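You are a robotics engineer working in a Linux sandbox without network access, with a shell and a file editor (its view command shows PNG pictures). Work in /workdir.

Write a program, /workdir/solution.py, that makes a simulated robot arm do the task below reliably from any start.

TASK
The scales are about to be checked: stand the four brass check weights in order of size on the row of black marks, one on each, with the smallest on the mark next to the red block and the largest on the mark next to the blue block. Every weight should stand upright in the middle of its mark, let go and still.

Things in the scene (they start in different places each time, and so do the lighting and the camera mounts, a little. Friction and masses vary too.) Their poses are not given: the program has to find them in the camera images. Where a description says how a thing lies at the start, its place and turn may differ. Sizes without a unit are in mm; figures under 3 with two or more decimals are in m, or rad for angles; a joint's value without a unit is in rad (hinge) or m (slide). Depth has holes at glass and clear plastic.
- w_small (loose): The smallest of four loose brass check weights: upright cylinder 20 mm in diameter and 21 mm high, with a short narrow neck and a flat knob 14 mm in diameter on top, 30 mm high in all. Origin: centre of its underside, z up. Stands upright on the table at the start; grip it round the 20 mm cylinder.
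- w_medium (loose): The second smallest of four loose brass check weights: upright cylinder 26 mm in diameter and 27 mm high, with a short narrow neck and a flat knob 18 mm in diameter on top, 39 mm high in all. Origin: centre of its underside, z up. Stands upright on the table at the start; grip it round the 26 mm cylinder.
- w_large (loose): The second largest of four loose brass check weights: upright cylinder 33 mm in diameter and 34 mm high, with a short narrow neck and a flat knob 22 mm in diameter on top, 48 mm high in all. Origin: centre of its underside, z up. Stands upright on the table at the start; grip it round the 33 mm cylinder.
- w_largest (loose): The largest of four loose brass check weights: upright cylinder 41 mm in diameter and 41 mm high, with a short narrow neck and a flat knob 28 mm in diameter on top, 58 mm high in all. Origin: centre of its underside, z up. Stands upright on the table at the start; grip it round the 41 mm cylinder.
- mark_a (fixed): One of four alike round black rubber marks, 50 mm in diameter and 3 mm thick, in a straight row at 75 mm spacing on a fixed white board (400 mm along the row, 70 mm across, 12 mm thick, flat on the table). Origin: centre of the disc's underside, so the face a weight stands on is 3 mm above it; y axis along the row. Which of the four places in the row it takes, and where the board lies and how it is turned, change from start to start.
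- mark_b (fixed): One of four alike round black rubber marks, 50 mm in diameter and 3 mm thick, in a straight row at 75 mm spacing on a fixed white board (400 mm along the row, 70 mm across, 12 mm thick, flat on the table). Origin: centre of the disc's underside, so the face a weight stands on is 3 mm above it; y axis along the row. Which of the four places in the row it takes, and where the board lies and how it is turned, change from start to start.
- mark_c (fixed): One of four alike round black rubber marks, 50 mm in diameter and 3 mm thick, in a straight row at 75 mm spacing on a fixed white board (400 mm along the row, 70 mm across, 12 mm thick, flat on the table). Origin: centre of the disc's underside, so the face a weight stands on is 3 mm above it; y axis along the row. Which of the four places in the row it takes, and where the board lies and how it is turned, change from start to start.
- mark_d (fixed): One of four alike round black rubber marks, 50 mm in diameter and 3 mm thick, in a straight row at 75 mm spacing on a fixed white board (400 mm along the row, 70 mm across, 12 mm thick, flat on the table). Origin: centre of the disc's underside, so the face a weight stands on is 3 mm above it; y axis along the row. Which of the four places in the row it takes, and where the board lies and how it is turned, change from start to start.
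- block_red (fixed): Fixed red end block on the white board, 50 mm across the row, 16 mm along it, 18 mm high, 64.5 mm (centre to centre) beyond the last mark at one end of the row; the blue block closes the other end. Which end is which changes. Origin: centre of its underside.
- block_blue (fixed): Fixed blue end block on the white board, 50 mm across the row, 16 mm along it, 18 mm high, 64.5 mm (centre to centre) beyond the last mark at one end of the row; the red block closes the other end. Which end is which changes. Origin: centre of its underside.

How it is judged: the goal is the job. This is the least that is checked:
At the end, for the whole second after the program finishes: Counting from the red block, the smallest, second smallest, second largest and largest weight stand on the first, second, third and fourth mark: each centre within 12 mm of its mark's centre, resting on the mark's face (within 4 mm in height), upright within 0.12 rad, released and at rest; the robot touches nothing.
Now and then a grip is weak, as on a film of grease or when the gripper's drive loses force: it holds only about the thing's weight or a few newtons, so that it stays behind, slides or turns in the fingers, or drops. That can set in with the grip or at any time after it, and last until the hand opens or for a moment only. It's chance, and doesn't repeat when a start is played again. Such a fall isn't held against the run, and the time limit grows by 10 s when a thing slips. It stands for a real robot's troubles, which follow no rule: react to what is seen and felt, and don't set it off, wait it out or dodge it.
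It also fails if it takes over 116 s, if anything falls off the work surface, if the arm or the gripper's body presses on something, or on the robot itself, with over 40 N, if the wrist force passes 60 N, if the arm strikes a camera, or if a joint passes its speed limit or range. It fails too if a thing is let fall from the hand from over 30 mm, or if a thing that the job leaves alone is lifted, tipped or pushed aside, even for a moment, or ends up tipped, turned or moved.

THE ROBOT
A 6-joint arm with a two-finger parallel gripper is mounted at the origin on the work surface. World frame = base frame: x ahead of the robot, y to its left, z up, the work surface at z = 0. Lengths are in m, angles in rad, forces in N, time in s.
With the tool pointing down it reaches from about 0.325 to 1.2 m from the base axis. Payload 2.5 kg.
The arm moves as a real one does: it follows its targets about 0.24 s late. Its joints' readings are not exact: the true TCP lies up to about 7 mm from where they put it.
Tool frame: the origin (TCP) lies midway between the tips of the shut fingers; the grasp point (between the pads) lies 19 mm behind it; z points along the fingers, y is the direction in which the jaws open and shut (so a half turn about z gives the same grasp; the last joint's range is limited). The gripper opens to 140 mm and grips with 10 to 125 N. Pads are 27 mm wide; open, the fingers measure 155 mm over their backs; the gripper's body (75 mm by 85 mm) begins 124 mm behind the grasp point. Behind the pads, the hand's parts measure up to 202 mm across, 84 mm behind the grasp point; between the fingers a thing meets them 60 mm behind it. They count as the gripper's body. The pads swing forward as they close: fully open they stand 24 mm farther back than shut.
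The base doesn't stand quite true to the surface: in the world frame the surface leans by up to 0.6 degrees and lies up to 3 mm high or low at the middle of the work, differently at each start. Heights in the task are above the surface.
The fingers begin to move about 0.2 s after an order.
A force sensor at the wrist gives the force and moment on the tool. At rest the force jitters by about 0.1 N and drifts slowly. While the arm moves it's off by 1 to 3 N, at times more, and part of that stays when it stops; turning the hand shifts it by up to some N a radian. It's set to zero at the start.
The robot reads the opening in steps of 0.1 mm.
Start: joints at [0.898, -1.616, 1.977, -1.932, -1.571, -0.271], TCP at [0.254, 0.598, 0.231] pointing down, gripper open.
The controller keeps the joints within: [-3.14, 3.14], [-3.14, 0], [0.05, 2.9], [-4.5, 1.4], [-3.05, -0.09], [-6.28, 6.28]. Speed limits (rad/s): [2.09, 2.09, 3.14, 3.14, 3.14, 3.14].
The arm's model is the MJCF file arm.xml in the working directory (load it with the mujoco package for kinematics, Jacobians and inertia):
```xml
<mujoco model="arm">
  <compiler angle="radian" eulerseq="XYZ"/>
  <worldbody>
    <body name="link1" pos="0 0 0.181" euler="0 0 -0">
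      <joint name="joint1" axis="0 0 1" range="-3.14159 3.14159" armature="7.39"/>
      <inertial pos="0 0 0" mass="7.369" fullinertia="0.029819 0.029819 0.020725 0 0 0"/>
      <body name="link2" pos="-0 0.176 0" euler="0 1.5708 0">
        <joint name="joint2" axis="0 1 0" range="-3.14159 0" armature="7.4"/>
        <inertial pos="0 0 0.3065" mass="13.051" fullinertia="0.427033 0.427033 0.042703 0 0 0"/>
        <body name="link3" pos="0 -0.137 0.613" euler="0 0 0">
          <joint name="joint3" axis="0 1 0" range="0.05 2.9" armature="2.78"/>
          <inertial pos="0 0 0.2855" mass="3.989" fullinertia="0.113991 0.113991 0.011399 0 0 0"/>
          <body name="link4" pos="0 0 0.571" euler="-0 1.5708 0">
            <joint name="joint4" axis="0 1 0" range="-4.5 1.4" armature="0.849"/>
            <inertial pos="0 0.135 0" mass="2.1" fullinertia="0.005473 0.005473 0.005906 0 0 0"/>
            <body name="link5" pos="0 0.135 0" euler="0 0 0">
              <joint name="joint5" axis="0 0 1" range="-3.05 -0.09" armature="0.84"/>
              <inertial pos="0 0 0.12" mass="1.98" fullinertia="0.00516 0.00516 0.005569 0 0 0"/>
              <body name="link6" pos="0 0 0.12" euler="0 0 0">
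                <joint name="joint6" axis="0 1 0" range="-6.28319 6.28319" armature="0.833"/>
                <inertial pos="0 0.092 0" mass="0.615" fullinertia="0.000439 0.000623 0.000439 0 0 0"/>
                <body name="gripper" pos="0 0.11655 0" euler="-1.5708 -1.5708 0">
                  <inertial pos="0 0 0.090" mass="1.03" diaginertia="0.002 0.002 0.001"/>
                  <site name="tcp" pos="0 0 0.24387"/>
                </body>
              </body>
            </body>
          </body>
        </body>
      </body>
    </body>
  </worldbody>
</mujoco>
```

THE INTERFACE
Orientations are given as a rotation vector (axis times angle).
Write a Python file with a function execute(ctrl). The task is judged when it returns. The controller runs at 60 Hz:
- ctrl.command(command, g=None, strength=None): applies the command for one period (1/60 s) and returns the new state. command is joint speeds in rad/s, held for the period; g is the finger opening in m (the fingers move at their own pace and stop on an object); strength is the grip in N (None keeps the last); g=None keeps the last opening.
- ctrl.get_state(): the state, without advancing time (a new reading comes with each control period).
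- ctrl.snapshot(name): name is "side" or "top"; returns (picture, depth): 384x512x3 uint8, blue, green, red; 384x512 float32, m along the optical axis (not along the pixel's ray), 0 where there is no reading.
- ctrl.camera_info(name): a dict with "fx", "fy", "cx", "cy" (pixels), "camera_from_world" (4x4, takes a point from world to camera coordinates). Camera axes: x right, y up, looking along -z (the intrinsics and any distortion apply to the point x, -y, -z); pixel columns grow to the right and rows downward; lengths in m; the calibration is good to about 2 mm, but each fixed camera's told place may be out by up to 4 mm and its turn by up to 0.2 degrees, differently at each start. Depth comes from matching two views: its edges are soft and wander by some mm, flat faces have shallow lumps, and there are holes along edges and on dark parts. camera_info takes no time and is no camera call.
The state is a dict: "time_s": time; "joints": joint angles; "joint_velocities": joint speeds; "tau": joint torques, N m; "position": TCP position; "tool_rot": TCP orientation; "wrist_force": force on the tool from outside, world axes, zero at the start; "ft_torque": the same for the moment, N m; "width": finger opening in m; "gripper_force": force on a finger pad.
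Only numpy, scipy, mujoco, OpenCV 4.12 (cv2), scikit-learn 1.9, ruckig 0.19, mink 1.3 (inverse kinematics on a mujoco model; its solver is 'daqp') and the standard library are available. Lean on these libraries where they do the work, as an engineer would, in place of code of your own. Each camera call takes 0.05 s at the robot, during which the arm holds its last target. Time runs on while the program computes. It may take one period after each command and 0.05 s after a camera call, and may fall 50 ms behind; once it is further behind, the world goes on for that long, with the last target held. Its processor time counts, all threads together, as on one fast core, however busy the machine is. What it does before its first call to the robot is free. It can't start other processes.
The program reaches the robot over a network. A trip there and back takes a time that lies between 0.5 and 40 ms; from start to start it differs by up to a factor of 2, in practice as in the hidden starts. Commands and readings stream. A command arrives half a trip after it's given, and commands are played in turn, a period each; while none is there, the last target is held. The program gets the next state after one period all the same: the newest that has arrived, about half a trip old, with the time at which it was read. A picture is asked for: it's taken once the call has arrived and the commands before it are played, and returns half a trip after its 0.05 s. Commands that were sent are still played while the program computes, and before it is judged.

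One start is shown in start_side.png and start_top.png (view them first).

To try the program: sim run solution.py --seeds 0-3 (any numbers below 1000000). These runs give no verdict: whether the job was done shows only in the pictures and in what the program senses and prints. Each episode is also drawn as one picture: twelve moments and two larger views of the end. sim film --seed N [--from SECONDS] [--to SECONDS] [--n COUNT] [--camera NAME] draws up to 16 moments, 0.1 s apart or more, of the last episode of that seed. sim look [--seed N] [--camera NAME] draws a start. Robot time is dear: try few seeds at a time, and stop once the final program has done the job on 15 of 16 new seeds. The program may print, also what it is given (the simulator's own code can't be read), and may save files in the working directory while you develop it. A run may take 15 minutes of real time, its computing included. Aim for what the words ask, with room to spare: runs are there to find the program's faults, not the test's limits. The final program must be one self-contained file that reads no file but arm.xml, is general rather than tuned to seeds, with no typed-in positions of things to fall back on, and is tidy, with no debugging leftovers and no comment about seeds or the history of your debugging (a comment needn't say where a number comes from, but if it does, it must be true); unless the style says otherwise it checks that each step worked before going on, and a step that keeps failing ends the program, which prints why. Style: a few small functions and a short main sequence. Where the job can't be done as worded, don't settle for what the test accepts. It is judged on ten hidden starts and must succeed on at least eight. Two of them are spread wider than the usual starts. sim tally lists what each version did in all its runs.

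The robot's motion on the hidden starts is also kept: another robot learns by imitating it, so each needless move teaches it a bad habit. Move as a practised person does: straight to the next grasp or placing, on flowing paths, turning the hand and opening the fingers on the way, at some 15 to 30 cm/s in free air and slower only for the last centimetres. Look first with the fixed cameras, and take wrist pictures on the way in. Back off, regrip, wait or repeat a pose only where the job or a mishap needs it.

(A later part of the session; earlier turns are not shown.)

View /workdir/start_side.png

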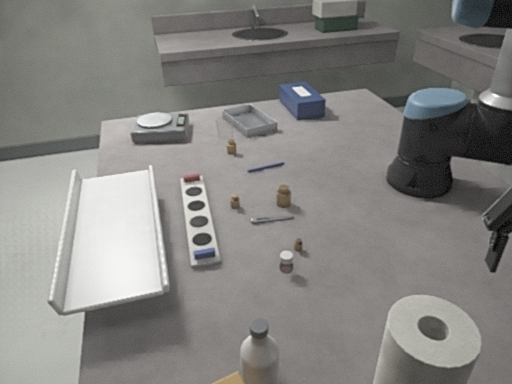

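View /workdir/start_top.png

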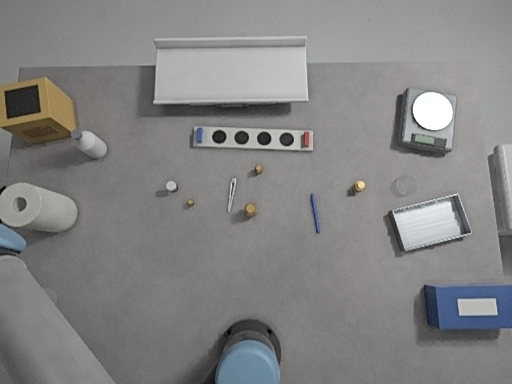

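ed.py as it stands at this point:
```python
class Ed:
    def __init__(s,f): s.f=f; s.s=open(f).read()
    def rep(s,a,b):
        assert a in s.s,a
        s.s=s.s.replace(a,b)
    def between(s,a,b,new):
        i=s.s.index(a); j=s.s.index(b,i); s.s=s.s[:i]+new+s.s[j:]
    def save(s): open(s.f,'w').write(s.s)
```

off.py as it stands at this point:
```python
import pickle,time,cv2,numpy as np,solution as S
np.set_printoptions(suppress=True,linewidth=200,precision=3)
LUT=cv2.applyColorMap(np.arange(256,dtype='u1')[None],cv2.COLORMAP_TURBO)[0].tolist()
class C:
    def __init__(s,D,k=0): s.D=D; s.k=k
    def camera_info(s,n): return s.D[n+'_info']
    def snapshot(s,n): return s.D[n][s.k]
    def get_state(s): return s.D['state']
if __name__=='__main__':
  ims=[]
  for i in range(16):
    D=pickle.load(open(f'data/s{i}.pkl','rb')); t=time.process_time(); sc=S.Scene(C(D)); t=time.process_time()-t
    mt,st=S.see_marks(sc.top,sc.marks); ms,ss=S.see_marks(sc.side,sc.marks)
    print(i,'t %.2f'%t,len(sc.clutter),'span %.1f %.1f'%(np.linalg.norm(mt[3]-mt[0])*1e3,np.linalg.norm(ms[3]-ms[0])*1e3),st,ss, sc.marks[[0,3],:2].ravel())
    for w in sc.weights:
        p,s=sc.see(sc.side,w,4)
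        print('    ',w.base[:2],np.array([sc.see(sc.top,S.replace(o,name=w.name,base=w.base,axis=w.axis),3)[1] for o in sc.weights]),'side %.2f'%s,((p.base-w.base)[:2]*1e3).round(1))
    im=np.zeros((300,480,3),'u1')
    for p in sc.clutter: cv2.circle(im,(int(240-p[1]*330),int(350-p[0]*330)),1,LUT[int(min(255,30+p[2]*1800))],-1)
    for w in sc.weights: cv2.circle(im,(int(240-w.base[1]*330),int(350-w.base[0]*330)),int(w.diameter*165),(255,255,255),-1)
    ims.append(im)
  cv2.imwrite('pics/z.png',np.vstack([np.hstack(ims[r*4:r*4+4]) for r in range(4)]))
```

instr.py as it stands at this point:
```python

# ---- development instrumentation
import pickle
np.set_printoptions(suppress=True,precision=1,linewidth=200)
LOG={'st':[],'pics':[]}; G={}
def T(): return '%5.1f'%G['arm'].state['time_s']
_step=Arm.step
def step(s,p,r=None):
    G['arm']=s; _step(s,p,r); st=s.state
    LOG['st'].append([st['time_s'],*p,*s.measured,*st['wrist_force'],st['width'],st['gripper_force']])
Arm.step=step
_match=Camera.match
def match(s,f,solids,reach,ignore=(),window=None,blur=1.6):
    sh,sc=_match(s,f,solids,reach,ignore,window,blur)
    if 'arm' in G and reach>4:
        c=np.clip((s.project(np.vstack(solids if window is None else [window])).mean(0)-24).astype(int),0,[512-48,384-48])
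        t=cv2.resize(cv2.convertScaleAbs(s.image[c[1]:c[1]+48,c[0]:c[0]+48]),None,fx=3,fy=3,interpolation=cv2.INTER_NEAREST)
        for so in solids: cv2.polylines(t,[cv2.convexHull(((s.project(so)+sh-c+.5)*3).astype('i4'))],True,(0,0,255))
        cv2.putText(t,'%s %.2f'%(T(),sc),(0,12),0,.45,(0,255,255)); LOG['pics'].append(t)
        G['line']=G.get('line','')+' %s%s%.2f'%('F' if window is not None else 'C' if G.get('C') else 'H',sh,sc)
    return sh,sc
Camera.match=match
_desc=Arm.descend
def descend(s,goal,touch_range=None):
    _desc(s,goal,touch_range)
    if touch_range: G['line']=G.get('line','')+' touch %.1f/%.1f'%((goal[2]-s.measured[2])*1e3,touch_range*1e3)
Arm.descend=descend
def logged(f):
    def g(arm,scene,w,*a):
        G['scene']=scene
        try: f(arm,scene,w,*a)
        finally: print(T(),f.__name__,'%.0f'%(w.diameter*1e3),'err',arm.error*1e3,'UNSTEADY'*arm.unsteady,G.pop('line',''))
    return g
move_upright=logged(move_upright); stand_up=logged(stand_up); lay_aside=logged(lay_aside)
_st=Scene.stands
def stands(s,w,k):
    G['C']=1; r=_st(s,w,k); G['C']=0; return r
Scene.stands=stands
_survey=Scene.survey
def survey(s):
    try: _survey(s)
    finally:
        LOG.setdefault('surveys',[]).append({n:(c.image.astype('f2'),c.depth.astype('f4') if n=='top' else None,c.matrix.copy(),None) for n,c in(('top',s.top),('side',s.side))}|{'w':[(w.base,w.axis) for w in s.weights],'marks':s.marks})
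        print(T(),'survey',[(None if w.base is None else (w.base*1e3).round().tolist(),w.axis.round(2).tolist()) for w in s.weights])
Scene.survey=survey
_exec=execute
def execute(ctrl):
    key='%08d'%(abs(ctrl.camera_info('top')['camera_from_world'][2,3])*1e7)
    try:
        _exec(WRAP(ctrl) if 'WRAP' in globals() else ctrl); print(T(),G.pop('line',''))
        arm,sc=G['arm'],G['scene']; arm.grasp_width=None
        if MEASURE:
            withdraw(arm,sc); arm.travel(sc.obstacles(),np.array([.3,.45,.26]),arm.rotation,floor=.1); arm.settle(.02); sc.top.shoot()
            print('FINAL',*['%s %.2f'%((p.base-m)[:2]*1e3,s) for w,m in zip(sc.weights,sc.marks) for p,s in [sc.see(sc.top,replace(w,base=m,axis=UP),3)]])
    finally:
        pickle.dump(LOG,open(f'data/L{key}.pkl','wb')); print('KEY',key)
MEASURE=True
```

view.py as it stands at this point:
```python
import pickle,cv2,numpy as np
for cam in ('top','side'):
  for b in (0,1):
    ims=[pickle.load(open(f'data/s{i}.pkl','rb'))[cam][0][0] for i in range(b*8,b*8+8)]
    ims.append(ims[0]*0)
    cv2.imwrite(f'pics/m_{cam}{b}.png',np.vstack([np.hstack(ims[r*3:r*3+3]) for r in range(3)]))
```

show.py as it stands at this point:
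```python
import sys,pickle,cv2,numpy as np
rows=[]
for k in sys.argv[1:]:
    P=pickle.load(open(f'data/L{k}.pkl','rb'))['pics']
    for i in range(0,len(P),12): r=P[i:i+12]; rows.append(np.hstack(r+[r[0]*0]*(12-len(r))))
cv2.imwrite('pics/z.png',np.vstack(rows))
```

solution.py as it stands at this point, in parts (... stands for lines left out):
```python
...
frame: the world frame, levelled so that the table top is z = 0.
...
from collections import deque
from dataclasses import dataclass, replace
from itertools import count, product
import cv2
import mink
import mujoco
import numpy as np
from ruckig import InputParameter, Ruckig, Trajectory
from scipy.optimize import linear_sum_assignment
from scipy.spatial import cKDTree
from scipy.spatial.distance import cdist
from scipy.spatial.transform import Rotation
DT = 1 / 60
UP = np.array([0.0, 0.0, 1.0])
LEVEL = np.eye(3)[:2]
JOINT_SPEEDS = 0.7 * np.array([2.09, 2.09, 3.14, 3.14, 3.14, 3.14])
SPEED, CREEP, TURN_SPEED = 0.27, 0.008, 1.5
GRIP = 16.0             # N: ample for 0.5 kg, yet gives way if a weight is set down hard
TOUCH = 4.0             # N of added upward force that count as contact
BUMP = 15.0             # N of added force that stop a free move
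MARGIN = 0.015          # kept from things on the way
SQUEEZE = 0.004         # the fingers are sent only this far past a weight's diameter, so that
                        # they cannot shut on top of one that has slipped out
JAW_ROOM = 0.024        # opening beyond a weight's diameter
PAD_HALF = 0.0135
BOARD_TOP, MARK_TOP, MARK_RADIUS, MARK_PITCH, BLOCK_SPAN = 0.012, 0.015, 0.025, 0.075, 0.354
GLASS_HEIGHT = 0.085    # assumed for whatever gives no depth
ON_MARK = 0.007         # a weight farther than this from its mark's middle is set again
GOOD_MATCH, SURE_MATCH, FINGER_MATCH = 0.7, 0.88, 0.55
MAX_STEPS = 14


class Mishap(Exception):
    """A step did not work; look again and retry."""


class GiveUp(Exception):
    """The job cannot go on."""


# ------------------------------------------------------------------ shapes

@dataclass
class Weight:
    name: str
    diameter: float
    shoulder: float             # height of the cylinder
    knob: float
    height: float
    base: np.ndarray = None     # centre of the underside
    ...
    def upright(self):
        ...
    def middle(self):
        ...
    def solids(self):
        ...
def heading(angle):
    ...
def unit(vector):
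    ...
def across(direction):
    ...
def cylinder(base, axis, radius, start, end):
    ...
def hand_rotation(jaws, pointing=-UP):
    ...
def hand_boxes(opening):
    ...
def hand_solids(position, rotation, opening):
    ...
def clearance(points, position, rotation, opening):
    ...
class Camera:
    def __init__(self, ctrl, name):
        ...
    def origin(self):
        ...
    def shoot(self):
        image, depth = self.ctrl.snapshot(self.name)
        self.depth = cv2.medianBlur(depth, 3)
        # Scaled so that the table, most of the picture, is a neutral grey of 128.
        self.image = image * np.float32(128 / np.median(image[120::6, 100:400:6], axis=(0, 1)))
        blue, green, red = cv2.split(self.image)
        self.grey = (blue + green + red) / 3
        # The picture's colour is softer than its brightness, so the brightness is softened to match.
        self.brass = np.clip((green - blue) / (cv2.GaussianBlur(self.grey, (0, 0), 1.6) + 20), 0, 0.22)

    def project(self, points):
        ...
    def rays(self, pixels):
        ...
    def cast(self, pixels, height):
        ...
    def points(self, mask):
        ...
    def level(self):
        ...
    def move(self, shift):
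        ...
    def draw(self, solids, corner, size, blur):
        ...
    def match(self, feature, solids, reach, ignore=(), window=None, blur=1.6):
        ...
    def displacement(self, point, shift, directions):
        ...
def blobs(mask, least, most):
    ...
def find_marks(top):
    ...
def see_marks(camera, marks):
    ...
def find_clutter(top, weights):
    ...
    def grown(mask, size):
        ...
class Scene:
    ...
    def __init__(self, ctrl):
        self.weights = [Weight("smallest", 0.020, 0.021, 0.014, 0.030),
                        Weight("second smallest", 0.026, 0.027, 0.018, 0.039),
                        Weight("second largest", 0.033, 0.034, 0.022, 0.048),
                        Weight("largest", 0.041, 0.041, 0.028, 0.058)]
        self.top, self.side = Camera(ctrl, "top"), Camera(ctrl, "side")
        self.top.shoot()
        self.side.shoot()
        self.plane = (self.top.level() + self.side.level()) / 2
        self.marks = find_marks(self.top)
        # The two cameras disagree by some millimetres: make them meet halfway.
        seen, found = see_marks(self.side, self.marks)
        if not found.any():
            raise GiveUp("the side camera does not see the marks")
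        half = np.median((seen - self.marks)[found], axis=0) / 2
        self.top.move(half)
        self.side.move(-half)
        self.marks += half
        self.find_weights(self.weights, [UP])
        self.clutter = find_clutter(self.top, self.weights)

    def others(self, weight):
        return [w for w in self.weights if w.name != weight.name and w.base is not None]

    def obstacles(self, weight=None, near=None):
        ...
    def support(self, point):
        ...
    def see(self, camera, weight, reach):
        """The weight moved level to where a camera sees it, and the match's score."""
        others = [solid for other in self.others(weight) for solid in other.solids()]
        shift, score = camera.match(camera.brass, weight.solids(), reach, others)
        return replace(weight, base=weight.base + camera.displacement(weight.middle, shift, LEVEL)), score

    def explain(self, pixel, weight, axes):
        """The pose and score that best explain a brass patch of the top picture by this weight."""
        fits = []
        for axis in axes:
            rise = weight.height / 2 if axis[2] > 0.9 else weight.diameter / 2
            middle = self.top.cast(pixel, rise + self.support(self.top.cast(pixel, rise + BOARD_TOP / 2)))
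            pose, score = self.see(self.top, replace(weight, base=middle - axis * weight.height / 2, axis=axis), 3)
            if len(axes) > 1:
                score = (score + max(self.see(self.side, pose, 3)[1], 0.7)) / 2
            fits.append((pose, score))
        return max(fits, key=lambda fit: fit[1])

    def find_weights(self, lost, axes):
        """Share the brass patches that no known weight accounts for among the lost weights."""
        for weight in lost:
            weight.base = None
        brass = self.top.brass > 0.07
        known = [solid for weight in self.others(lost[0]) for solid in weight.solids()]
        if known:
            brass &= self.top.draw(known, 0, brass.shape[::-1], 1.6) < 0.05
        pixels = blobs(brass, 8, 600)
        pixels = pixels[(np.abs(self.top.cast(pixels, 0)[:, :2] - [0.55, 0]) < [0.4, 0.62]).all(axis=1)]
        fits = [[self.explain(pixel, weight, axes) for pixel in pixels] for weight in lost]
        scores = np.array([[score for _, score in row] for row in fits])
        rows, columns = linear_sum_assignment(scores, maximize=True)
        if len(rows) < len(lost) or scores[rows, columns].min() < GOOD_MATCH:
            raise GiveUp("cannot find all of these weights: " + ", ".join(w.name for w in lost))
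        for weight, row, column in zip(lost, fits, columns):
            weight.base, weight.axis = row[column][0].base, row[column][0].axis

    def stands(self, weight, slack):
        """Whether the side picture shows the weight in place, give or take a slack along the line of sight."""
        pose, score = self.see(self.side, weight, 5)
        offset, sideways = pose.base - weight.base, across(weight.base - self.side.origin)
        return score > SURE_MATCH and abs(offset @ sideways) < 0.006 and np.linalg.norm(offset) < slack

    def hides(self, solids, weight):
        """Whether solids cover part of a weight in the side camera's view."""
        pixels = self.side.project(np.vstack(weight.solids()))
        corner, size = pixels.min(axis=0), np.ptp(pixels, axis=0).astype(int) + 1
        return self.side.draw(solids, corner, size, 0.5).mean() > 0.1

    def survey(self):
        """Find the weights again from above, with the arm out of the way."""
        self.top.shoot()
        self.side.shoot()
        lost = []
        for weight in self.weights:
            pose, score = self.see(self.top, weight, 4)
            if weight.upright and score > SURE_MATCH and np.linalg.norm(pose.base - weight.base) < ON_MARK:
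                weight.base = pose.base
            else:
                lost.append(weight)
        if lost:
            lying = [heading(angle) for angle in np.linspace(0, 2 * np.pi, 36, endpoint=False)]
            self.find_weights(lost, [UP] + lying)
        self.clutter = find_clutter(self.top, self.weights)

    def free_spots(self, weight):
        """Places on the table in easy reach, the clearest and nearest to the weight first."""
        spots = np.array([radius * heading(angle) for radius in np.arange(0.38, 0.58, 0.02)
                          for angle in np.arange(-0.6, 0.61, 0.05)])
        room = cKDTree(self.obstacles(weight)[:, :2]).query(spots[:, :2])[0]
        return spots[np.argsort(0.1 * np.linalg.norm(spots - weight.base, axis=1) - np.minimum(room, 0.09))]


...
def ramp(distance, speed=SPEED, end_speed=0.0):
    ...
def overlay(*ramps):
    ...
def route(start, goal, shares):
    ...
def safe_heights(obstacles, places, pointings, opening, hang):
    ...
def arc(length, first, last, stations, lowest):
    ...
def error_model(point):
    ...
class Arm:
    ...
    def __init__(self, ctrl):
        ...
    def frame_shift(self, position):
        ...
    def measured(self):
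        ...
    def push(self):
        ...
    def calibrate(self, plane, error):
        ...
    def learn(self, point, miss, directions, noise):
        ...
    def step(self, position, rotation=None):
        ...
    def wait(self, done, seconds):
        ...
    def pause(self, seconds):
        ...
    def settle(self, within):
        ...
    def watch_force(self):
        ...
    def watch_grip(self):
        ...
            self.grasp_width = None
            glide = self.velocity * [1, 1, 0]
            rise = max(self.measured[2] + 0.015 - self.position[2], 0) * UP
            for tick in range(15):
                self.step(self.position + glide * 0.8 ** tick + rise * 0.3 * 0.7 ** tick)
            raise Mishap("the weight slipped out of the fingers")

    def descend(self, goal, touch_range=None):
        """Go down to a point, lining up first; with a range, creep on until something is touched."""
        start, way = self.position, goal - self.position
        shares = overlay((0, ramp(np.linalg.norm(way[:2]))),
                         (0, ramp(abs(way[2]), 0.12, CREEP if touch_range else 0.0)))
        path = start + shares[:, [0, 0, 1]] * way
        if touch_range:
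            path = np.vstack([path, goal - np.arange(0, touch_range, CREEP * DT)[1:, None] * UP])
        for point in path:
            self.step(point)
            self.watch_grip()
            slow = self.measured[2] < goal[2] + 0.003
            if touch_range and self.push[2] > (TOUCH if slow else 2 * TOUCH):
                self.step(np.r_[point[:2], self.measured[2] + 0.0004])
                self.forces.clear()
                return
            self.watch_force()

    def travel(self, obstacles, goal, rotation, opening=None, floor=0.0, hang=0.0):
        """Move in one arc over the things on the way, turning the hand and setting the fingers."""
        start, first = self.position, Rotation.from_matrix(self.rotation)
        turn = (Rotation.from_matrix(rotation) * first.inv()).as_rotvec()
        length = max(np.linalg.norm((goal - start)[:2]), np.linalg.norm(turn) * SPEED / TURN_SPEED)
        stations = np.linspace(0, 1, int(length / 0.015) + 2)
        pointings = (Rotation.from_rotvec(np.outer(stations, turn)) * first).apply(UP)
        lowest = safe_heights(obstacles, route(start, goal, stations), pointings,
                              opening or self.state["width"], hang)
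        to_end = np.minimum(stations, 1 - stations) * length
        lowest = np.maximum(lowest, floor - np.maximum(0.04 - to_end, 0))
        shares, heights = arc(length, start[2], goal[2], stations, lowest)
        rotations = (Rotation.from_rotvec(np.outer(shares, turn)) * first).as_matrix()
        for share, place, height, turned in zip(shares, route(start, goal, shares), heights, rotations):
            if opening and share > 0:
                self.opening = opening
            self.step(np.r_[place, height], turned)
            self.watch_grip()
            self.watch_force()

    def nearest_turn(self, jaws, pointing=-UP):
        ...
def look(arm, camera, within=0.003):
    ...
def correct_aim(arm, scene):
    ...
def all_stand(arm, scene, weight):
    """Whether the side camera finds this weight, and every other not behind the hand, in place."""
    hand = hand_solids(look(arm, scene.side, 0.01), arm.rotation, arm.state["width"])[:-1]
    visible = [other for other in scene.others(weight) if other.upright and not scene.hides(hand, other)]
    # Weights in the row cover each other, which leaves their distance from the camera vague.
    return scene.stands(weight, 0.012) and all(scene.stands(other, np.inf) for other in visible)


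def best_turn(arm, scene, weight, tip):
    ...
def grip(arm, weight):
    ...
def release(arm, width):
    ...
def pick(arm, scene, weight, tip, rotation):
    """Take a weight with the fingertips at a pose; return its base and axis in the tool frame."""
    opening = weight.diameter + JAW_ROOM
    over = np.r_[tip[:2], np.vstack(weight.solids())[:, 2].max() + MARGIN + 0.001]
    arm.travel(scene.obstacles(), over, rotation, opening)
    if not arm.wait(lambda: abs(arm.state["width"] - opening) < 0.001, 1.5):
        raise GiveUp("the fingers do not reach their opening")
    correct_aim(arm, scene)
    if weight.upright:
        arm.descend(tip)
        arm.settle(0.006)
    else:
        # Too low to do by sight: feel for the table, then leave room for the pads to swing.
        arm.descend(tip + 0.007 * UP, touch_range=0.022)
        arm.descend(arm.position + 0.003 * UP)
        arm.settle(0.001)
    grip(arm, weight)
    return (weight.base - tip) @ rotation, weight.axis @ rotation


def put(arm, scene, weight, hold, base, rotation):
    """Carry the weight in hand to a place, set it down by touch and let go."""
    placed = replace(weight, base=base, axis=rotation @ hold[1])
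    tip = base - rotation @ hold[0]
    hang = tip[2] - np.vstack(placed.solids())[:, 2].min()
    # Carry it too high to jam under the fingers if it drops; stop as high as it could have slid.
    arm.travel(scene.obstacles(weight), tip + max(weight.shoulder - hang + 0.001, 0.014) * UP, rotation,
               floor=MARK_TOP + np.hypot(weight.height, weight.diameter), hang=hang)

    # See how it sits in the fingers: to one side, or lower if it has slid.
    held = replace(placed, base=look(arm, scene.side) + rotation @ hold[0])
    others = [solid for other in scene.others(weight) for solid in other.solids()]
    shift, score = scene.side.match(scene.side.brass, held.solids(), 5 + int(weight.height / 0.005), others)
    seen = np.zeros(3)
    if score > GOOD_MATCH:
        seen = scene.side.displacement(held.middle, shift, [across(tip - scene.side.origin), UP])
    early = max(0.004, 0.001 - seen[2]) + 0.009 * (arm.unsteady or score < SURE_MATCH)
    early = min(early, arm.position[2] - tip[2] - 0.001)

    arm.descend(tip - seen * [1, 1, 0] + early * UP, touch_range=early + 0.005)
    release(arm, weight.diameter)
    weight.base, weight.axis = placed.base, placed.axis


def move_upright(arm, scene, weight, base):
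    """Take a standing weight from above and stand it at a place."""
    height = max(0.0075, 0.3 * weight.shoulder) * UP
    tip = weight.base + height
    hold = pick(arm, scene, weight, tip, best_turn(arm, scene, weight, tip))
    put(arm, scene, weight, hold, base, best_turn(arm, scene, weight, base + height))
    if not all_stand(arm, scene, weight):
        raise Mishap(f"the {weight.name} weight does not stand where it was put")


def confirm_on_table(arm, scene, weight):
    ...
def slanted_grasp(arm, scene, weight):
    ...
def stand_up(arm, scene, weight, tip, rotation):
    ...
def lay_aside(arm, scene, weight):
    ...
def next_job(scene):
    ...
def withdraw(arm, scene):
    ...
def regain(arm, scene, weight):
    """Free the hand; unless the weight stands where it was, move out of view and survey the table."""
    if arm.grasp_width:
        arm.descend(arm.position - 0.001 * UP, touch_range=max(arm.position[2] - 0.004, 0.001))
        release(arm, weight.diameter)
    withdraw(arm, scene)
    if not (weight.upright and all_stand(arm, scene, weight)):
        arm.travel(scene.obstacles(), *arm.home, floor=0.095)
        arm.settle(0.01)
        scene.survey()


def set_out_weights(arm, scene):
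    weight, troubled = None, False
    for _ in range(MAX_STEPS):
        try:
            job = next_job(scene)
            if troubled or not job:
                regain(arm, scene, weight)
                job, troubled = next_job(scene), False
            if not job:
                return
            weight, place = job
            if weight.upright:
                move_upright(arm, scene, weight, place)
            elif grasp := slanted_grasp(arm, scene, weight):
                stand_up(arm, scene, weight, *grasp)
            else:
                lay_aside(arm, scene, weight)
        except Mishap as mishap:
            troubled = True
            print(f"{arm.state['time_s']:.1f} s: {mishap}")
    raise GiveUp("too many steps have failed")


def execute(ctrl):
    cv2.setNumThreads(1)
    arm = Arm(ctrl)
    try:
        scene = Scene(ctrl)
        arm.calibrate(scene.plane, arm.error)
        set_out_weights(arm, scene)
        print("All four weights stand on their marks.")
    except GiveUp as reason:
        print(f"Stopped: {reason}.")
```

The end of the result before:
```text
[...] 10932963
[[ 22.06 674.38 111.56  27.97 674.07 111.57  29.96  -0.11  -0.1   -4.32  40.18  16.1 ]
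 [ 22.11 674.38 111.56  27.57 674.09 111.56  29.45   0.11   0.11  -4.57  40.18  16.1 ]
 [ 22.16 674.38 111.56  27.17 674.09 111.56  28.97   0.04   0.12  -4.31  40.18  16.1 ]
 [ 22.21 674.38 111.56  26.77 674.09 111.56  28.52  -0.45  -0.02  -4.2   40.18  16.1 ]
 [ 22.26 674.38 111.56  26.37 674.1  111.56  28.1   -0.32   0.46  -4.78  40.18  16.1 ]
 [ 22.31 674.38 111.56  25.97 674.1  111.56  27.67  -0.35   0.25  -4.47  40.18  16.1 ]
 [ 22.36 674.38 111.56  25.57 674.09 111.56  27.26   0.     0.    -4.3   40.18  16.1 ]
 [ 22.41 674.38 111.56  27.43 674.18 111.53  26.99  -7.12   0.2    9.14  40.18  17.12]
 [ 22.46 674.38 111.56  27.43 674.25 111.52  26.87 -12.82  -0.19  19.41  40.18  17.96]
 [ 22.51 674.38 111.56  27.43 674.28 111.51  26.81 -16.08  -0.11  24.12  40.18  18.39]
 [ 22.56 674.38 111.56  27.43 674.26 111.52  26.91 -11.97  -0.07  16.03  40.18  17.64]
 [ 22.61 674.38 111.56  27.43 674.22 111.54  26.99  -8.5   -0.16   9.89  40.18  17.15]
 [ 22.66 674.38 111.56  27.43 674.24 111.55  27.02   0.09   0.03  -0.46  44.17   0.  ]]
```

```bash
cd /workdir; python - <<'E'
from ed import Ed
e=Ed('solution.py')
e.rep("@dataclass\n","@dataclass(eq=False)\n")
e.rep("np.clip((green - blue) / (cv2","np.clip((np.minimum(red, green) - blue) / (cv2")
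e.rep("np.maximum(0.04 - to_end, 0)","np.maximum(0.025 - to_end, 0)")
e.rep("def descend(self, goal, touch_range=None):","def descend(self, goal, touch_range=None, creep=CREEP, rebound=0.0004):")
e.rep("0.12, CREEP if","0.12, creep if"); e.rep("touch_range, CREEP * DT","touch_range, creep * DT"); e.rep("self.measured[2] + 0.0004]","self.measured[2] + rebound]")
e.rep('''        arm.descend(tip + 0.007 * UP, touch_range=0.022)
        arm.descend(arm.position + 0.003 * UP)
''','''        arm.descend(tip + 0.007 * UP, touch_range=0.022, creep=CREEP / 2, rebound=0.003)
''')
e.rep("max(0.0075, 0.3","max(0.0085, 0.3")
e.rep("    if score > GOOD_MATCH:\n        seen =","    if score > SURE_MATCH:\n        seen =")
e.rep("0.7, 0.88, 0.55","0.8, 0.89, 0.55")
e.rep("visible = [other for other in scene.others(weight) if other.upright and not scene.hides(hand, other)]","visible = [other for other in scene.others(weight)\n               if other.upright and other.base[2] > BOARD_TOP and not scene.hides(hand, other)]")
e.rep("and every other not behind the hand, in place","and the others on marks that it can see, in place")
e.between("    def find_weights","    def stands",'''    def refit(self, weight):
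        """Refine a weight's place from the top picture; return the score of the match."""
        pose, score = self.see(self.top, weight, 4)
        if score > GOOD_MATCH:
            weight.base = pose.base
        return score

    def find_weights(self, lost, axes):
        """Share the brass patches that no known weight accounts for among the lost weights."""
        known = [solid for weight in self.weights if weight not in lost for solid in weight.solids()]
        brass = self.top.brass * (self.top.draw(known, 0, self.top.brass.shape[::-1], 1.6) < 0.08)
        brass = cv2.GaussianBlur(brass, (0, 0), 2.5)
        broad = cv2.dilate((cv2.blur(brass, (31, 31)) > 0.12).astype(np.uint8), np.ones((31, 31)))
        peaks = (brass == cv2.dilate(brass, np.ones((9, 9)))) & (brass > 0.035) & (broad == 0)
        pixels = blobs(peaks, 1, 50)
        pixels = pixels[(np.abs(self.top.cast(pixels, 0)[:, :2] - [0.55, 0]) < [0.4, 0.62]).all(axis=1)]
        if len(pixels) < len(lost):
            raise GiveUp("a weight is out of sight")
        for weight in lost:
            weight.base = None
        fits = [[self.explain(pixel, weight, axes) for pixel in pixels] for weight in lost]
        _, columns = linear_sum_assignment([[score for _, score in row] for row in fits], maximize=True)
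        for weight, row, column in zip(lost, fits, columns):
            weight.base, weight.axis = row[column][0].base, row[column][0].axis

    def take_stock(self):
        """Make sure that every weight has been found, and map what else is on the table."""
        for weight in self.weights:
            if self.refit(weight) < GOOD_MATCH:
                raise GiveUp(f"the {weight.name} weight cannot be found")
        self.clutter = find_clutter(self.top, self.weights)

''')
e.rep("        self.clutter = find_clutter(self.top, self.weights)\n\n    def others","        self.take_stock()\n\n    def others")
e.between("    def survey(self","    def free_spots",'''    def survey(self, handled):
        """Find the handled weight again from above, and any that it has knocked."""
        self.top.shoot()
        self.side.shoot()
        axes = [UP] + [heading(angle) for angle in np.linspace(0, 2 * np.pi, 36, endpoint=False)]
        lost, strays = [], [handled]
        while strays:
            lost += strays
            self.find_weights(lost, axes)
            strays = [weight for weight in self.weights if weight not in lost and self.refit(weight) < 0.93]
        self.take_stock()

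''')
e.rep("scene.survey()","scene.survey(weight)")
e.between("def set_out_weights","def execute",'''def set_out_weights(arm, scene):
    weight, failures = None, 0
    for _ in range(MAX_STEPS):
        try:
            if failures or not next_job(scene):
                regain(arm, scene, weight)
            if not (job := next_job(scene)):
                return
            weight, place = job
            if weight.upright:
                move_upright(arm, scene, weight, place)
            elif grasp := slanted_grasp(arm, scene, weight):
                stand_up(arm, scene, weight, *grasp)
            else:
                lay_aside(arm, scene, weight)
            failures = 0
        except Mishap as mishap:
            print(f"{arm.state['time_s']:.1f} s, {weight.name} weight: {mishap}")
            failures += 1
            if failures == MAX_FAILURES:
                raise GiveUp(f"{failures} tries in a row have failed; last, {mishap}") from None
    raise GiveUp(f"the weights are not all in place after {MAX_STEPS} steps")


''')
e.rep("MAX_STEPS = 14","MAX_STEPS, MAX_FAILURES = 20, 5")
e.save()
e=Ed('instr.py'); e.rep("def descend(s,goal,touch_range=None):\n    _desc(s,goal,touch_range)","def descend(s,goal,touch_range=None,**k):\n    _desc(s,goal,touch_range,**k)"); e.rep("def survey(s):\n    try: _survey(s)","def survey(s,h):\n    try: _survey(s,h)"); e.save()
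E
cat > cls.py <<'E'
from off import *
import copy
AX=[S.heading(a) for a in np.linspace(0,2*np.pi,36,endpoint=False)]
def report(sc,w):
    px=sc.top.project(w.middle); b=w.base; w.base=None
    up=sc.explain(px,w,[S.UP,S.UP]); ly=sc.explain(px,w,AX); rv=sc.explain(px,w,[a for a in AX if a@ly[0].axis<-.5]); w.base=b
    return up[1],ly[1],rv[1]
R=[]
for i in range(16):
    sc=S.Scene(C(pickle.load(open(f'data/s{i}.pkl','rb'))))
    R.append([(lambda r:r[0]-r[1])(report(sc,w)) for w in sc.weights]); print(i,np.array(R[-1]),min(sc.refit(w) for w in sc.weights).__round__(3))
class P:
    def snapshot(s,n): return s.sv[n][0].astype('f4'),(s.sv[n][1] if s.sv[n][1] is not None else np.ones((384,512),'f4'))
p=P(); sc.top.ctrl=sc.side.ctrl=p
for k in ('10701479','10930518','10897702','10836986','10932963','11195351','10972853'):
    for j,sv in enumerate(pickle.load(open(f'data/L{k}.pkl','rb'))['surveys']):
        p.sv=sv; sc.top.matrix,sc.side.matrix,sc.marks=sv['top'][2],sv['side'][2],sv['marks']; sc.top.shoot(); sc.side.shoot()
        t=time.process_time(); sc.find_weights(list(sc.weights),[S.UP]+AX); t=time.process_time()-t
        print(k,j,'%.1f'%t,*['%s z%d %s'%((w.base[:2]*1e3).round().astype(int),w.axis[2],np.array(report(sc,w))) for w in sc.weights])
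E
export OMP_NUM_THREADS=1 OPENBLAS_NUM_THREADS=1; timeout 1500 python cls.py
```

```text
0 [0.018 0.035 0.036 0.05 ] 0.994
1 [0.025 0.038 0.043 0.05 ] 0.992
2 [0.021 0.03  0.034 0.033] 0.991
3 [0.02  0.051 0.038 0.048] 0.983
4 [0.026 0.038 0.045 0.044] 0.995
5 [0.022 0.034 0.043 0.043] 0.995
6 [0.028 0.038 0.046 0.055] 0.983
7 [0.03  0.032 0.047 0.053] 0.994
8 [0.012 0.027 0.037 0.051] 0.994
9 [0.032 0.03  0.042 0.047] 0.991
10 [0.025 0.037 0.035 0.05 ] 0.996
11 [0.018 0.028 0.043 0.049] 0.991
12 [0.016 0.033 0.04  0.047] 0.993
13 [0.015 0.029 0.033 0.044] 0.994
14 [0.023 0.039 0.042 0.035] 0.996
15 [0.025 0.038 0.039 0.049] 0.992
10701479 0 10.2 [423  32] z1 [0.989 0.972 0.969] [ 659 -121] z1 [0.977 0.945 0.942] [671 -47] z1 [0.982 0.94  0.936] [685  26] z1 [0.992 0.926 0.919]
10701479 1 10.1 [423  32] z1 [0.987 0.968 0.967] [ 480 -116] z0 [0.896 0.993 0.978] [671 -46] z1 [0.984 0.939 0.928] [685  27] z1 [0.993 0.927 0.919]
10701479 2 9.6 [423  32] z1 [0.988 0.969 0.968] [ 501 -118] z1 [0.989 0.953 0.953] [671 -47] z1 [0.984 0.941 0.931] [685  27] z1 [0.992 0.927 0.919]
10701479 3 11.0 [423  32] z1 [0.987 0.968 0.967] [ 658 -121] z1 [0.976 0.944 0.941] [671 -47] z1 [0.981 0.938 0.933] [685  26] z1 [0.992 0.925 0.918]
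10701479 4 9.8 [ 646 -195] z1 [0.964 0.955 0.953] [ 658 -121] z1 [0.976 0.947 0.946] [671 -46] z1 [0.981 0.939 0.935] [685  26] z1 [0.992 0.925 0.918]
10930518 0 10.3 [641 -24] z0 [0.972 0.972 0.968] [623  60] z1 [0.969 0.935 0.93 ] [612 134] z1 [0.976 0.918 0.913] [600 207] z1 [0.977 0.905 0.901]
10930518 1 9.5 [638 -11] z1 [0.974 0.971 0.967] [623  60] z1 [0.968 0.934 0.929] [612 133] z1 [0.975 0.919 0.914] [600 207] z1 [0.978 0.906 0.902]
10930518 2 10.3 [638 -11] z1 [0.975 0.971 0.967] [625  79] z0 [0.936 0.973 0.965] [612 134] z1 [0.976 0.919 0.915] [600 207] z1 [0.978 0.907 0.902]
10930518 3 9.9 [638 -11] z1 [0.974 0.969 0.965] [626  65] z1 [0.972 0.929 0.919] [612 134] z1 [0.977 0.92  0.914] [600 207] z1 [0.977 0.905 0.9  ]
10930518 4 10.1 [638 -11] z1 [0.975 0.972 0.968] [625  65] z1 [0.973 0.931 0.922] [612 134] z1 [0.977 0.919 0.913] [600 207] z1 [0.977 0.906 0.901]
10930518 5 9.5 [638 -11] z1 [0.974 0.971 0.967] [626  65] z1 [0.972 0.929 0.92 ] [612 134] z1 [0.974 0.914 0.91 ] [600 207] z1 [0.976 0.904 0.9  ]
10897702 0 10.0 [430 182] z1 [0.947 0.937 0.933] [457  65] z1 [0.971 0.946 0.941] [ 406 -181] z1 [0.984 0.949 0.946] [552 -92] z0 [0.837 0.985 0.947]
10897702 1 10.6 [430 182] z1 [0.948 0.937 0.933] [457  65] z1 [0.973 0.948 0.944] [582 -16] z1 [0.976 0.934 0.934] [598 -83] z1 [0.985 0.921 0.92 ]
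10897702 2 10.2 [430 182] z1 [0.947 0.937 0.932] [475  62] z1 [0.97  0.95  0.945] [587 -12] z1 [0.976 0.939 0.935] [598 -83] z1 [0.984 0.923 0.919]
10836986 0 9.8 [ 480 -117] z1 [0.989 0.969 0.967] [467  17] z1 [0.987 0.955 0.955] [ 534 -399] z1 [0.989 0.947 0.944] [534 169] z0 [0.796 0.928 0.901]
10932963 0 9.9 [504  98] z1 [0.989 0.958 0.956] [465 -51] z1 [0.99  0.959 0.958] [523 155] z1 [0.99  0.948 0.948] [ 347 -366] z1 [0.985 0.945 0.944]
10932963 1 9.2 [504  98] z1 [0.988 0.965 0.963] [465 -51] z1 [0.991 0.959 0.958] [773  10] z0 [0.78  0.845 0.835] [674 111] z1 [0.99  0.929 0.922]
11195351 0 9.8 [465 100] z1 [0.99  0.969 0.968] [370 238] z1 [0.989 0.954 0.953] [556 -77] z0 [0.855 0.992 0.976] [ 610 -149] z1 [0.977 0.915 0.914]
11195351 1 10.8 [465 100] z1 [0.99  0.968 0.968] [370 238] z1 [0.99  0.956 0.956] [557 -71] z0 [0.852 0.99  0.973] [ 610 -149] z1 [0.977 0.916 0.915]
11195351 2 10.9 [454 145] z0 [0.933 0.917 0.896] [464 100] z1 [0.861 0.847 0.825] [618 -74] z1 [0.99  0.962 0.959] [ 610 -149] z1 [0.976 0.907 0.906]
11195351 3 10.8 [557  84] z1 [0.99  0.964 0.963] [630  -3] z1 [0.985 0.963 0.96 ] [619 -74] z1 [0.989 0.961 0.961] [ 610 -149] z1 [0.976 0.909 0.907]
Traceback (most recent call last):
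  File "/workdir/cls.py", line 18, in <module>
    t=time.process_time(); sc.find_weights(list(sc.weights),[S.UP]+AX); t=time.process_time()-t
                           ~~~~~~~~~~~~~~~^^^^^^^^^^^^^^^^^^^^^^^^^^^^
  File "/workdir/solution.py", line 352, in find_weights
    raise GiveUp("a weight is out of sight")
solution.GiveUp: a weight is out of sight
```

```bash
cd /workdir; python - <<'E'
from ed import Ed
e=Ed('solution.py')
e.rep("                score = (score + max(self.see(self.side, pose, 3)[1], 0.7)) / 2\n","                # The side view may be blocked; in a close call, the weight has stayed upright.\n                score = (score + max(self.see(self.side, pose, 4)[1], 0.7)) / 2 + 0.008 * pose.upright\n")
e.rep("axis=axis), 3)","axis=axis), 4)")
e.save()
E
cat > cls2.py <<'E'
from off import *
sc=S.Scene(C(pickle.load(open('data/s11.pkl','rb'))))
class P:
    def snapshot(s,n): return s.sv[n][0].astype('f4'),(s.sv[n][1] if s.sv[n][1] is not None else np.ones((384,512),'f4'))
p=P(); sc.top.ctrl=sc.side.ctrl=p; sc.weights[3].base=sc.marks[3]
for sv in pickle.load(open('data/L10972853.pkl','rb'))['surveys'][:3]:
    p.sv=sv; sc.survey(sc.weights[2]); print(*['%s %s %.3f'%(w.base*1e3,w.axis,sc.refit(w)) for w in sc.weights])
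# synthetic: start pictures with one weight's patch moved close to another
rng=np.random.default_rng(0); bad=0;n=0
for i in range(16):
    D=pickle.load(open(f'data/s{i}.pkl','rb')); sc=S.Scene(C(D))
    for a,b in ((0,3),(2,3),(1,0),(1,2)):
        im=D['top'][0][0].astype('f4'); A,B=sc.weights[a],sc.weights[b]
        if min(np.linalg.norm(o.base-A.base) for o in sc.others(A))<.08: continue
        pa=sc.top.project(A.middle).round().astype(int); t=B.base+S.heading(rng.uniform(0,6.3))*((A.diameter+B.diameter)/2+.015)
        if any(np.linalg.norm(o.base-t)<.06 for o in sc.others(A) if o is not B) or sc.support(t): continue
        pt=sc.top.project(t+A.height/2*S.UP).round().astype(int); r=12
        patch=im[pa[1]-r:pa[1]+r+1,pa[0]-r:pa[0]+r+1]; bg=np.median(np.vstack([patch[0],patch[-1],patch[:,0],patch[:,-1]]),0); d=patch-bg; patch[:]=bg
        im[pt[1]-r:pt[1]+r+1,pt[0]-r:pt[0]+r+1]+=d
        D2=dict(D,top=[(im.clip(0,255).astype('u1'),D['top'][0][1])]); n+=1
        try:
            s2=S.Scene(C(D2)); err=max(np.linalg.norm(w.base-(t if k==a else sc.weights[k].base)) for k,w in enumerate(s2.weights))
        except S.GiveUp as g: err=9
        if err>.006: bad+=1; print(i,a,b,err)
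print(bad,n)
E
export OMP_NUM_THREADS=1 OPENBLAS_NUM_THREADS=1; timeout 1500 python cls2.py
```

```bash
cd /workdir; cat solution.py instr.py > dev.py; timeout 900 sim run dev.py --seeds 12-15 | tee out.txt; K=$(awk '/^ *KEY/{print $2}' out.txt); python show.py $K
```

```text
[ 424.528 -181.717   -0.   ] [0. 0. 1.] 0.990 [378.13  188.425   0.   ] [0. 0. 1.] 0.995 [ 459.908 -214.942   16.5  ] [-0.94   0.342  0.   ] 0.993 [ 524.669 -216.013   15.   ] [0. 0. 1.] 0.986
[ 424.862 -181.408   -0.   ] [0. 0. 1.] 0.987 [378.105 188.485   0.   ] [0. 0. 1.] 0.995 [ 461.997 -213.843   16.5  ] [-0.94   0.342  0.   ] 0.995 [ 524.66  -216.073   15.   ] [0. 0. 1.] 0.986
[ 425.586 -178.771   -0.   ] [0. 0. 1.] 0.991 [378.135 188.365   0.   ] [0. 0. 1.] 0.996 [ 464.473 -212.33    16.5  ] [-0.94   0.342  0.   ] 0.996 [ 524.685 -216.153   15.   ] [0. 0. 1.] 0.985
0 1 2 0.2939954541548718
1 1 0 9
1 1 2 0.35017844750887533
2 0 3 0.2537802066055319
2 2 3 0.29048731163198044
2 1 2 0.2722966031493777
3 0 3 9
4 2 3 0.11469175754521384
5 1 2 0.29388464810060183
6 0 3 9
6 2 3 9
6 1 0 9
6 1 2 0.20630720302644015
7 1 2 0.48025947955015386
8 1 2 0.33322214240640946
10 0 3 9
11 2 3 0.05649851543402741
11 1 0 9
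11 1 2 0.2730147357418294
12 0 3 9
12 2 3 0.05704168291350909
12 1 2 0.14530644431188855
13 2 3 0.5891675785989473
13 1 2 0.41092620947243735
14 0 3 9
14 2 3 0.22261403343002906
14 1 2 0.049588407549975566
15 0 3 9
15 1 0 9
29 57
```

```text
seed 12: ran (35.67 s, 0.33 s of it while the program computed)
  peaks (forces smoothed over 0.04 s; joint_speed as a share of its limit): {'wrist_N': 32.51, 'joint_speed': 0.56}
  printed:
     11.1 move_upright 41 err [ 2.2 -0.4  0.1  6.8]   F[-1.3  0.6]0.68 H[ 1.2 -0.6]0.95 touch 4.0/9.0 C[-0.  1.]0.94
     17.7 move_upright 33 err [ 0.2 -1.1  1.6 12.9]   F[ 2.  -2.5]0.75 H[ 0.2 -0.8]0.96 touch 3.7/9.0 C[-0.1  0.4]0.96
     25.3 move_upright 26 err [ 0.6 -1.4  1.5 12.4]   F[-0.3 -0. ]0.66 H[-0.7 -1.4]0.93 touch 4.2/9.0 C[ 1.2 -0.6]0.95
     31.5 move_upright 20 err [-0.5 -4.4  1.5 14.8]   F[ 0.7 -2.1]0.86 H[-0.5 -2.1]0.93 touch 3.9/9.0 C[ 0.  -1.7]0.94
    All four weights stand on their marks.
     32.4  C[ 0.1 -1.3]0.94 C[ 1.2 -0.2]0.95
    FINAL [-0.  -2.7] 0.95 [-2.9 -1.6] 0.96 [-1.  -1.2] 0.98 [-0.8  0.2] 0.99
    KEY 10837499
seed 13: ran (34.59 s, 0.57 s of it while the program computed)
  peaks (forces smoothed over 0.04 s; joint_speed as a share of its limit): {'wrist_N': 32.17, 'joint_speed': 0.36}
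  printed:
     10.2 move_upright 41 err [ 1.4 -1.   1.   0.2]   F[-0.6 -0.4]0.88 H[1.6 1.6]0.98 touch 3.3/11.3 C[0.3 0.9]0.97
     17.3 move_upright 33 err [ 0.2 -1.8  2.   2. ]   F[ 0.6 -0.8]0.87 H[1.5 0.6]0.97 touch 3.7/9.0 C[0.  0.4]0.99
     24.4 move_upright 26 err [-1.1 -2.8  4.  12.2]   F[ 3.1 -0.6]0.89 H[0.2 0.1]0.99 touch 3.6/9.0 C[ 0.  -0.5]0.98
     30.4 move_upright 20 err [-1.1 -3.   4.1 12. ]   F[-0.1 -0.7]0.76 H[-0. -1.]0.99 touch 3.7/9.0 C[ 0.2 -0.6]0.98
    All four weights stand on their marks.
     31.3  C[ 0.  -0.4]0.97 C[-0.3 -0.2]0.98
    FINAL [ 0.5 -0.8] 0.99 [-0.3 -2.1] 0.99 [-0.8  0.2] 0.99 [0.9 2. ] 0.99
    KEY 11066584
seed 14: ran (36.6 s, 0.18 s of it while the program computed)
  peaks (forces smoothed over 0.04 s; joint_speed as a share of its limit): {'wrist_N': 26.04, 'joint_speed': 0.54}
  printed:
      4.5 move_upright 41 err [-2.2  0.3  0.9 10.3] UNSTEADY  F[3.9 0.7]0.86
    4.5 s, largest weight: the weight slipped out of the fingers
     12.2 move_upright 41 err [-2.3  0.1  1.2 10. ]   C[ 0.  -0.8]0.98 F[-0.1 -0.5]0.80 H[-0.2 -0.8]0.97 touch 4.6/9.0 C[0.  0.5]0.96
     19.1 move_upright 33 err [-1.1 -0.2  2.1 12.1]   F[-0.5 -0.2]0.79 H[ 0.1 -0.4]0.96 touch 3.7/9.0 C[-0.1  1. ]0.97
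     25.8 move_upright 26 err [-1.5 -0.6  2.1 12.1]   F[ 0.8 -2.6]0.75 H[-0.3  0. ]0.98 touch 4.1/9.0 C[-0.   0.4]0.96
     31.9 move_upright 20 err [-1.4 -0.6  2.  12.2]   F[-0.1  0.3]0.77 H[-0.1  0.3]0.99 touch 4.1/9.0 C[-0.2  0.7]0.97
    All four weights stand on their marks.
     32.8  C[-0.1  0.3]0.98
    FINAL [ 1.  -1.3] 0.97 [ 0.3 -1.6] 0.98 [0.4 0.1] 0.98 [ 2.2 -1.8] 0.99
    KEY 10969914
seed 15: ran (36.34 s, 0.23 s of it while the program computed)
  peaks (forces smoothed over 0.04 s; joint_speed as a share of its limit): {'wrist_N': 28.04, 'joint_speed': 0.29}
  printed:
      7.6 move_upright 41 err [-3.3  0.1  1.6  8.7]   F[ 3.2 -0.6]0.87 H[ 0.  -0.9]0.98 touch 3.5/9.0 C[-0.1 -0.8]0.97
     14.9 move_upright 33 err [-3.4  0.8 -0.6  8.4]   F[0.1 1.1]0.67 H[0.2 0.2]0.97 touch 3.6/9.0 C[ 0.  -1.8]0.96 C[-0.  -0.3]0.97
     22.7 move_upright 26 err [-3.4  0.8  0.2  8.5]   F[-0.  -0.6]0.72 H[0.1 0.3]0.96 touch 3.6/9.0 C[-0.1 -0.6]0.95 C[0.1 0.6]0.97 C[ 0.2 -0.4]0.98
     31.2 move_upright 20 err [-4.3 -1.9 -0.4  8.5]   F[ 0. -2.]0.80 H[0.1 0.4]0.97 touch 3.8/9.0 C[-0.4 -0.2]0.94 C[-0.1  0.6]0.96 C[ 0.3 -0. ]0.97 C[ 0.1 -0.3]0.98
    All four weights stand on their marks.
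     32.1  C[-0.3 -0.3]0.96 C[0.  1.4]0.96 C[0.3 0.2]0.97 C[ 0.2 -0.3]0.98
    FINAL [2.1 0.2] 0.99 [ 0.6 -0.7] 0.99 [ 0.2 -1. ] 0.99 [ 0.1 -1. ] 0.98
    KEY 10969966
seed 12 drawn, picture: /workdir/pics/film_35_12.png
seed 13 drawn, picture: /workdir/pics/film_35_13.png
seed 14 drawn, picture: /workdir/pics/film_35_14.png
seed 15 drawn, picture: /workdir/pics/film_35_15.png
4 run
```

```bash
cd /workdir; cat > cls3.py <<'E'
from off import *
rng=np.random.default_rng(0); gaps=[]; res={}
for i in range(0,16):
    D=pickle.load(open(f'data/s{i}.pkl','rb')); sc=S.Scene(C(D)); top=sc.top
    gaps.append(min(np.linalg.norm(a.base-b.base)-(a.diameter+b.diameter)/2 for a in sc.weights for b in sc.others(a)))
    base=D['top'][0][0]; m=(top.draw([s for w in sc.weights for s in w.solids()],0,(512,384),2.5)>.01).astype('u1'); clean=cv2.inpaint(base,m,3,cv2.INPAINT_TELEA).astype('f4')
    true=[S.replace(w) for w in sc.weights]
    class P:
        def snapshot(s,n): return s.im,D['top'][0][1]
    p=P(); top.ctrl=p
    for gap in (.012,.02,.028):
      for a,b in ((0,3),(2,3),(1,0),(1,2)):
        W=[S.replace(w) for w in true]; A,B=W[a],W[b]
        ang=rng.uniform(0,6.3) if rng.random()<.5 else np.arctan2(*(B.base-top.origin)[1::-1])+np.pi*rng.integers(2)
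        A.base=B.base+S.heading(ang)*((A.diameter+B.diameter)/2+gap)
        if any(np.linalg.norm(o.base-A.base)<.07 for o in W if o is not B and o is not A) or sc.support(A.base) or abs(A.base[1])>.46: continue
        al=top.draw([s for w in W for s in w.solids()],0,(512,384),1.6)[...,None]
        p.im=clean*(1-al)+al*clean*np.array([.7,1.0,1.25]); top.shoot()
        try:
            sc.find_weights(list(sc.weights),[S.UP]); sc_=[sc.refit(w) for w in sc.weights]; err=max(np.linalg.norm(w.base-t.base) for w,t in zip(sc.weights,W))
        except S.GiveUp: err=9
        res.setdefault(gap,[]).append(err)
print(np.sort(gaps)*1e3)
for g,r in res.items(): r=np.array(r); print(g,len(r),(r>.004).sum(),(r==9).sum())
E
export OMP_NUM_THREADS=1 OPENBLAS_NUM_THREADS=1; timeout 1500 python cls3.py
```

```text
Traceback (most recent call last):
  File "/workdir/cls3.py", line 20, in <module>
    sc.find_weights(list(sc.weights),[S.UP]); sc_=[sc.refit(w) for w in sc.weights]; err=max(np.linalg.norm(w.base-t.base) for w,t in zip(sc.weights,W))
    ~~~~~~~~~~~~~~~^^^^^^^^^^^^^^^^^^^^^^^^^
  File "/workdir/solution.py", line 356, in find_weights
    fits = [[self.explain(pixel, weight, axes) for pixel in pixels] for weight in lost]
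             ~~~~~~~~~~~~^^^^^^^^^^^^^^^^^^^^^
  File "/workdir/solution.py", line 329, in explain
    pose, score = self.see(self.top, replace(weight, base=middle - axis * weight.height / 2, axis=axis), 4)
                  ~~~~~~~~^^^^^^^^^^^^^^^^^^^^^^^^^^^^^^^^^^^^^^^^^^^^^^^^^^^^^^^^^^^^^^^^^^^^^^^^^^^^^^^^^
  File "/workdir/solution.py", line 320, in see
    shift, score = camera.match(camera.brass, weight.solids(), reach, others)
                   ~~~~~~~~~~~~^^^^^^^^^^^^^^^^^^^^^^^^^^^^^^^^^^^^^^^^^^^^^^
  File "/workdir/solution.py", line 205, in match
    scores = cv2.matchTemplate(model, seen, cv2.TM_CCOEFF_NORMED, mask=mask)
cv2.error: OpenCV(4.12.0) /io/opencv/modules/imgproc/src/templmatch.cpp:1168: error: (-215:Assertion failed) (depth == CV_8U || depth == CV_32F) && type == _templ.type() && _img.dims() <= 2 in function 'matchTemplate'
```

```bash
cd /workdir; sed -i 's/np.array(\[.7,1.0,1.25\])/np.float32([.7,1.0,1.25])/' cls3.py; export OMP_NUM_THREADS=1 OPENBLAS_NUM_THREADS=1; timeout 1500 python cls3.py
```

```text
[ 32.772  34.42   40.083  68.66   81.053  96.202 111.286 111.88  112.404 118.619 131.571 143.181 143.757 158.216 176.545 190.678]
0.012 62 26 9
0.02 62 17 1
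0.028 62 9 0
```

```bash
cd /workdir; python - <<'E'
from ed import Ed
e=Ed('solution.py')
e.rep('''        others = [solid for other in self.others(weight) for solid in other.solids()]
        shift, score = camera.match(camera.brass''','''        others = [solid for other in self.weights
                  if other.base is not None and np.linalg.norm((other.middle - weight.middle)[:2]) > 0.02
                  for solid in other.solids()]
        shift, score = camera.match(camera.brass''')
e.between("        fits = [[self.explain(pixel","    def take_stock",'''        for _ in range(min(len(lost), 3)):      # later rounds can mask each weight's neighbours
            fits = [[self.explain(pixel, weight, axes) for pixel in pixels] for weight in lost]
            _, columns = linear_sum_assignment([[score for _, score in row] for row in fits], maximize=True)
            for weight, row, column in zip(lost, fits, columns):
                weight.base, weight.axis = row[column][0].base, row[column][0].axis

''')
e.rep("min(len(lost), 3)","min(len(lost), 2)")
e.rep("[w for w in self.weights if w.name != weight.name and w.base is not None]","[other for other in self.weights if other.name != weight.name]")
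e.save()
E
export OMP_NUM_THREADS=1 OPENBLAS_NUM_THREADS=1; timeout 1500 python cls3.py; cp solution.py keep.py; sed -i 's/GaussianBlur(brass, (0, 0), 2.5)/GaussianBlur(brass, (0, 0), 2.0)/; s/np.ones((9, 9))/np.ones((7, 7))/' solution.py;  timeout 1500 python cls3.py
```

```text
[ 32.772  34.42   40.083  68.66   81.053  96.202 111.286 111.88  112.404 118.619 131.571 143.181 143.757 158.216 176.545 190.678]
0.012 62 14 9
0.02 62 1 1
0.028 62 1 0
[ 32.772  34.42   40.083  68.66   81.053  96.202 111.286 111.88  112.404 118.632 131.571 143.181 143.757 158.206 176.545 190.678]
0.012 62 9 3
0.02 62 0 0
0.028 62 1 0
```

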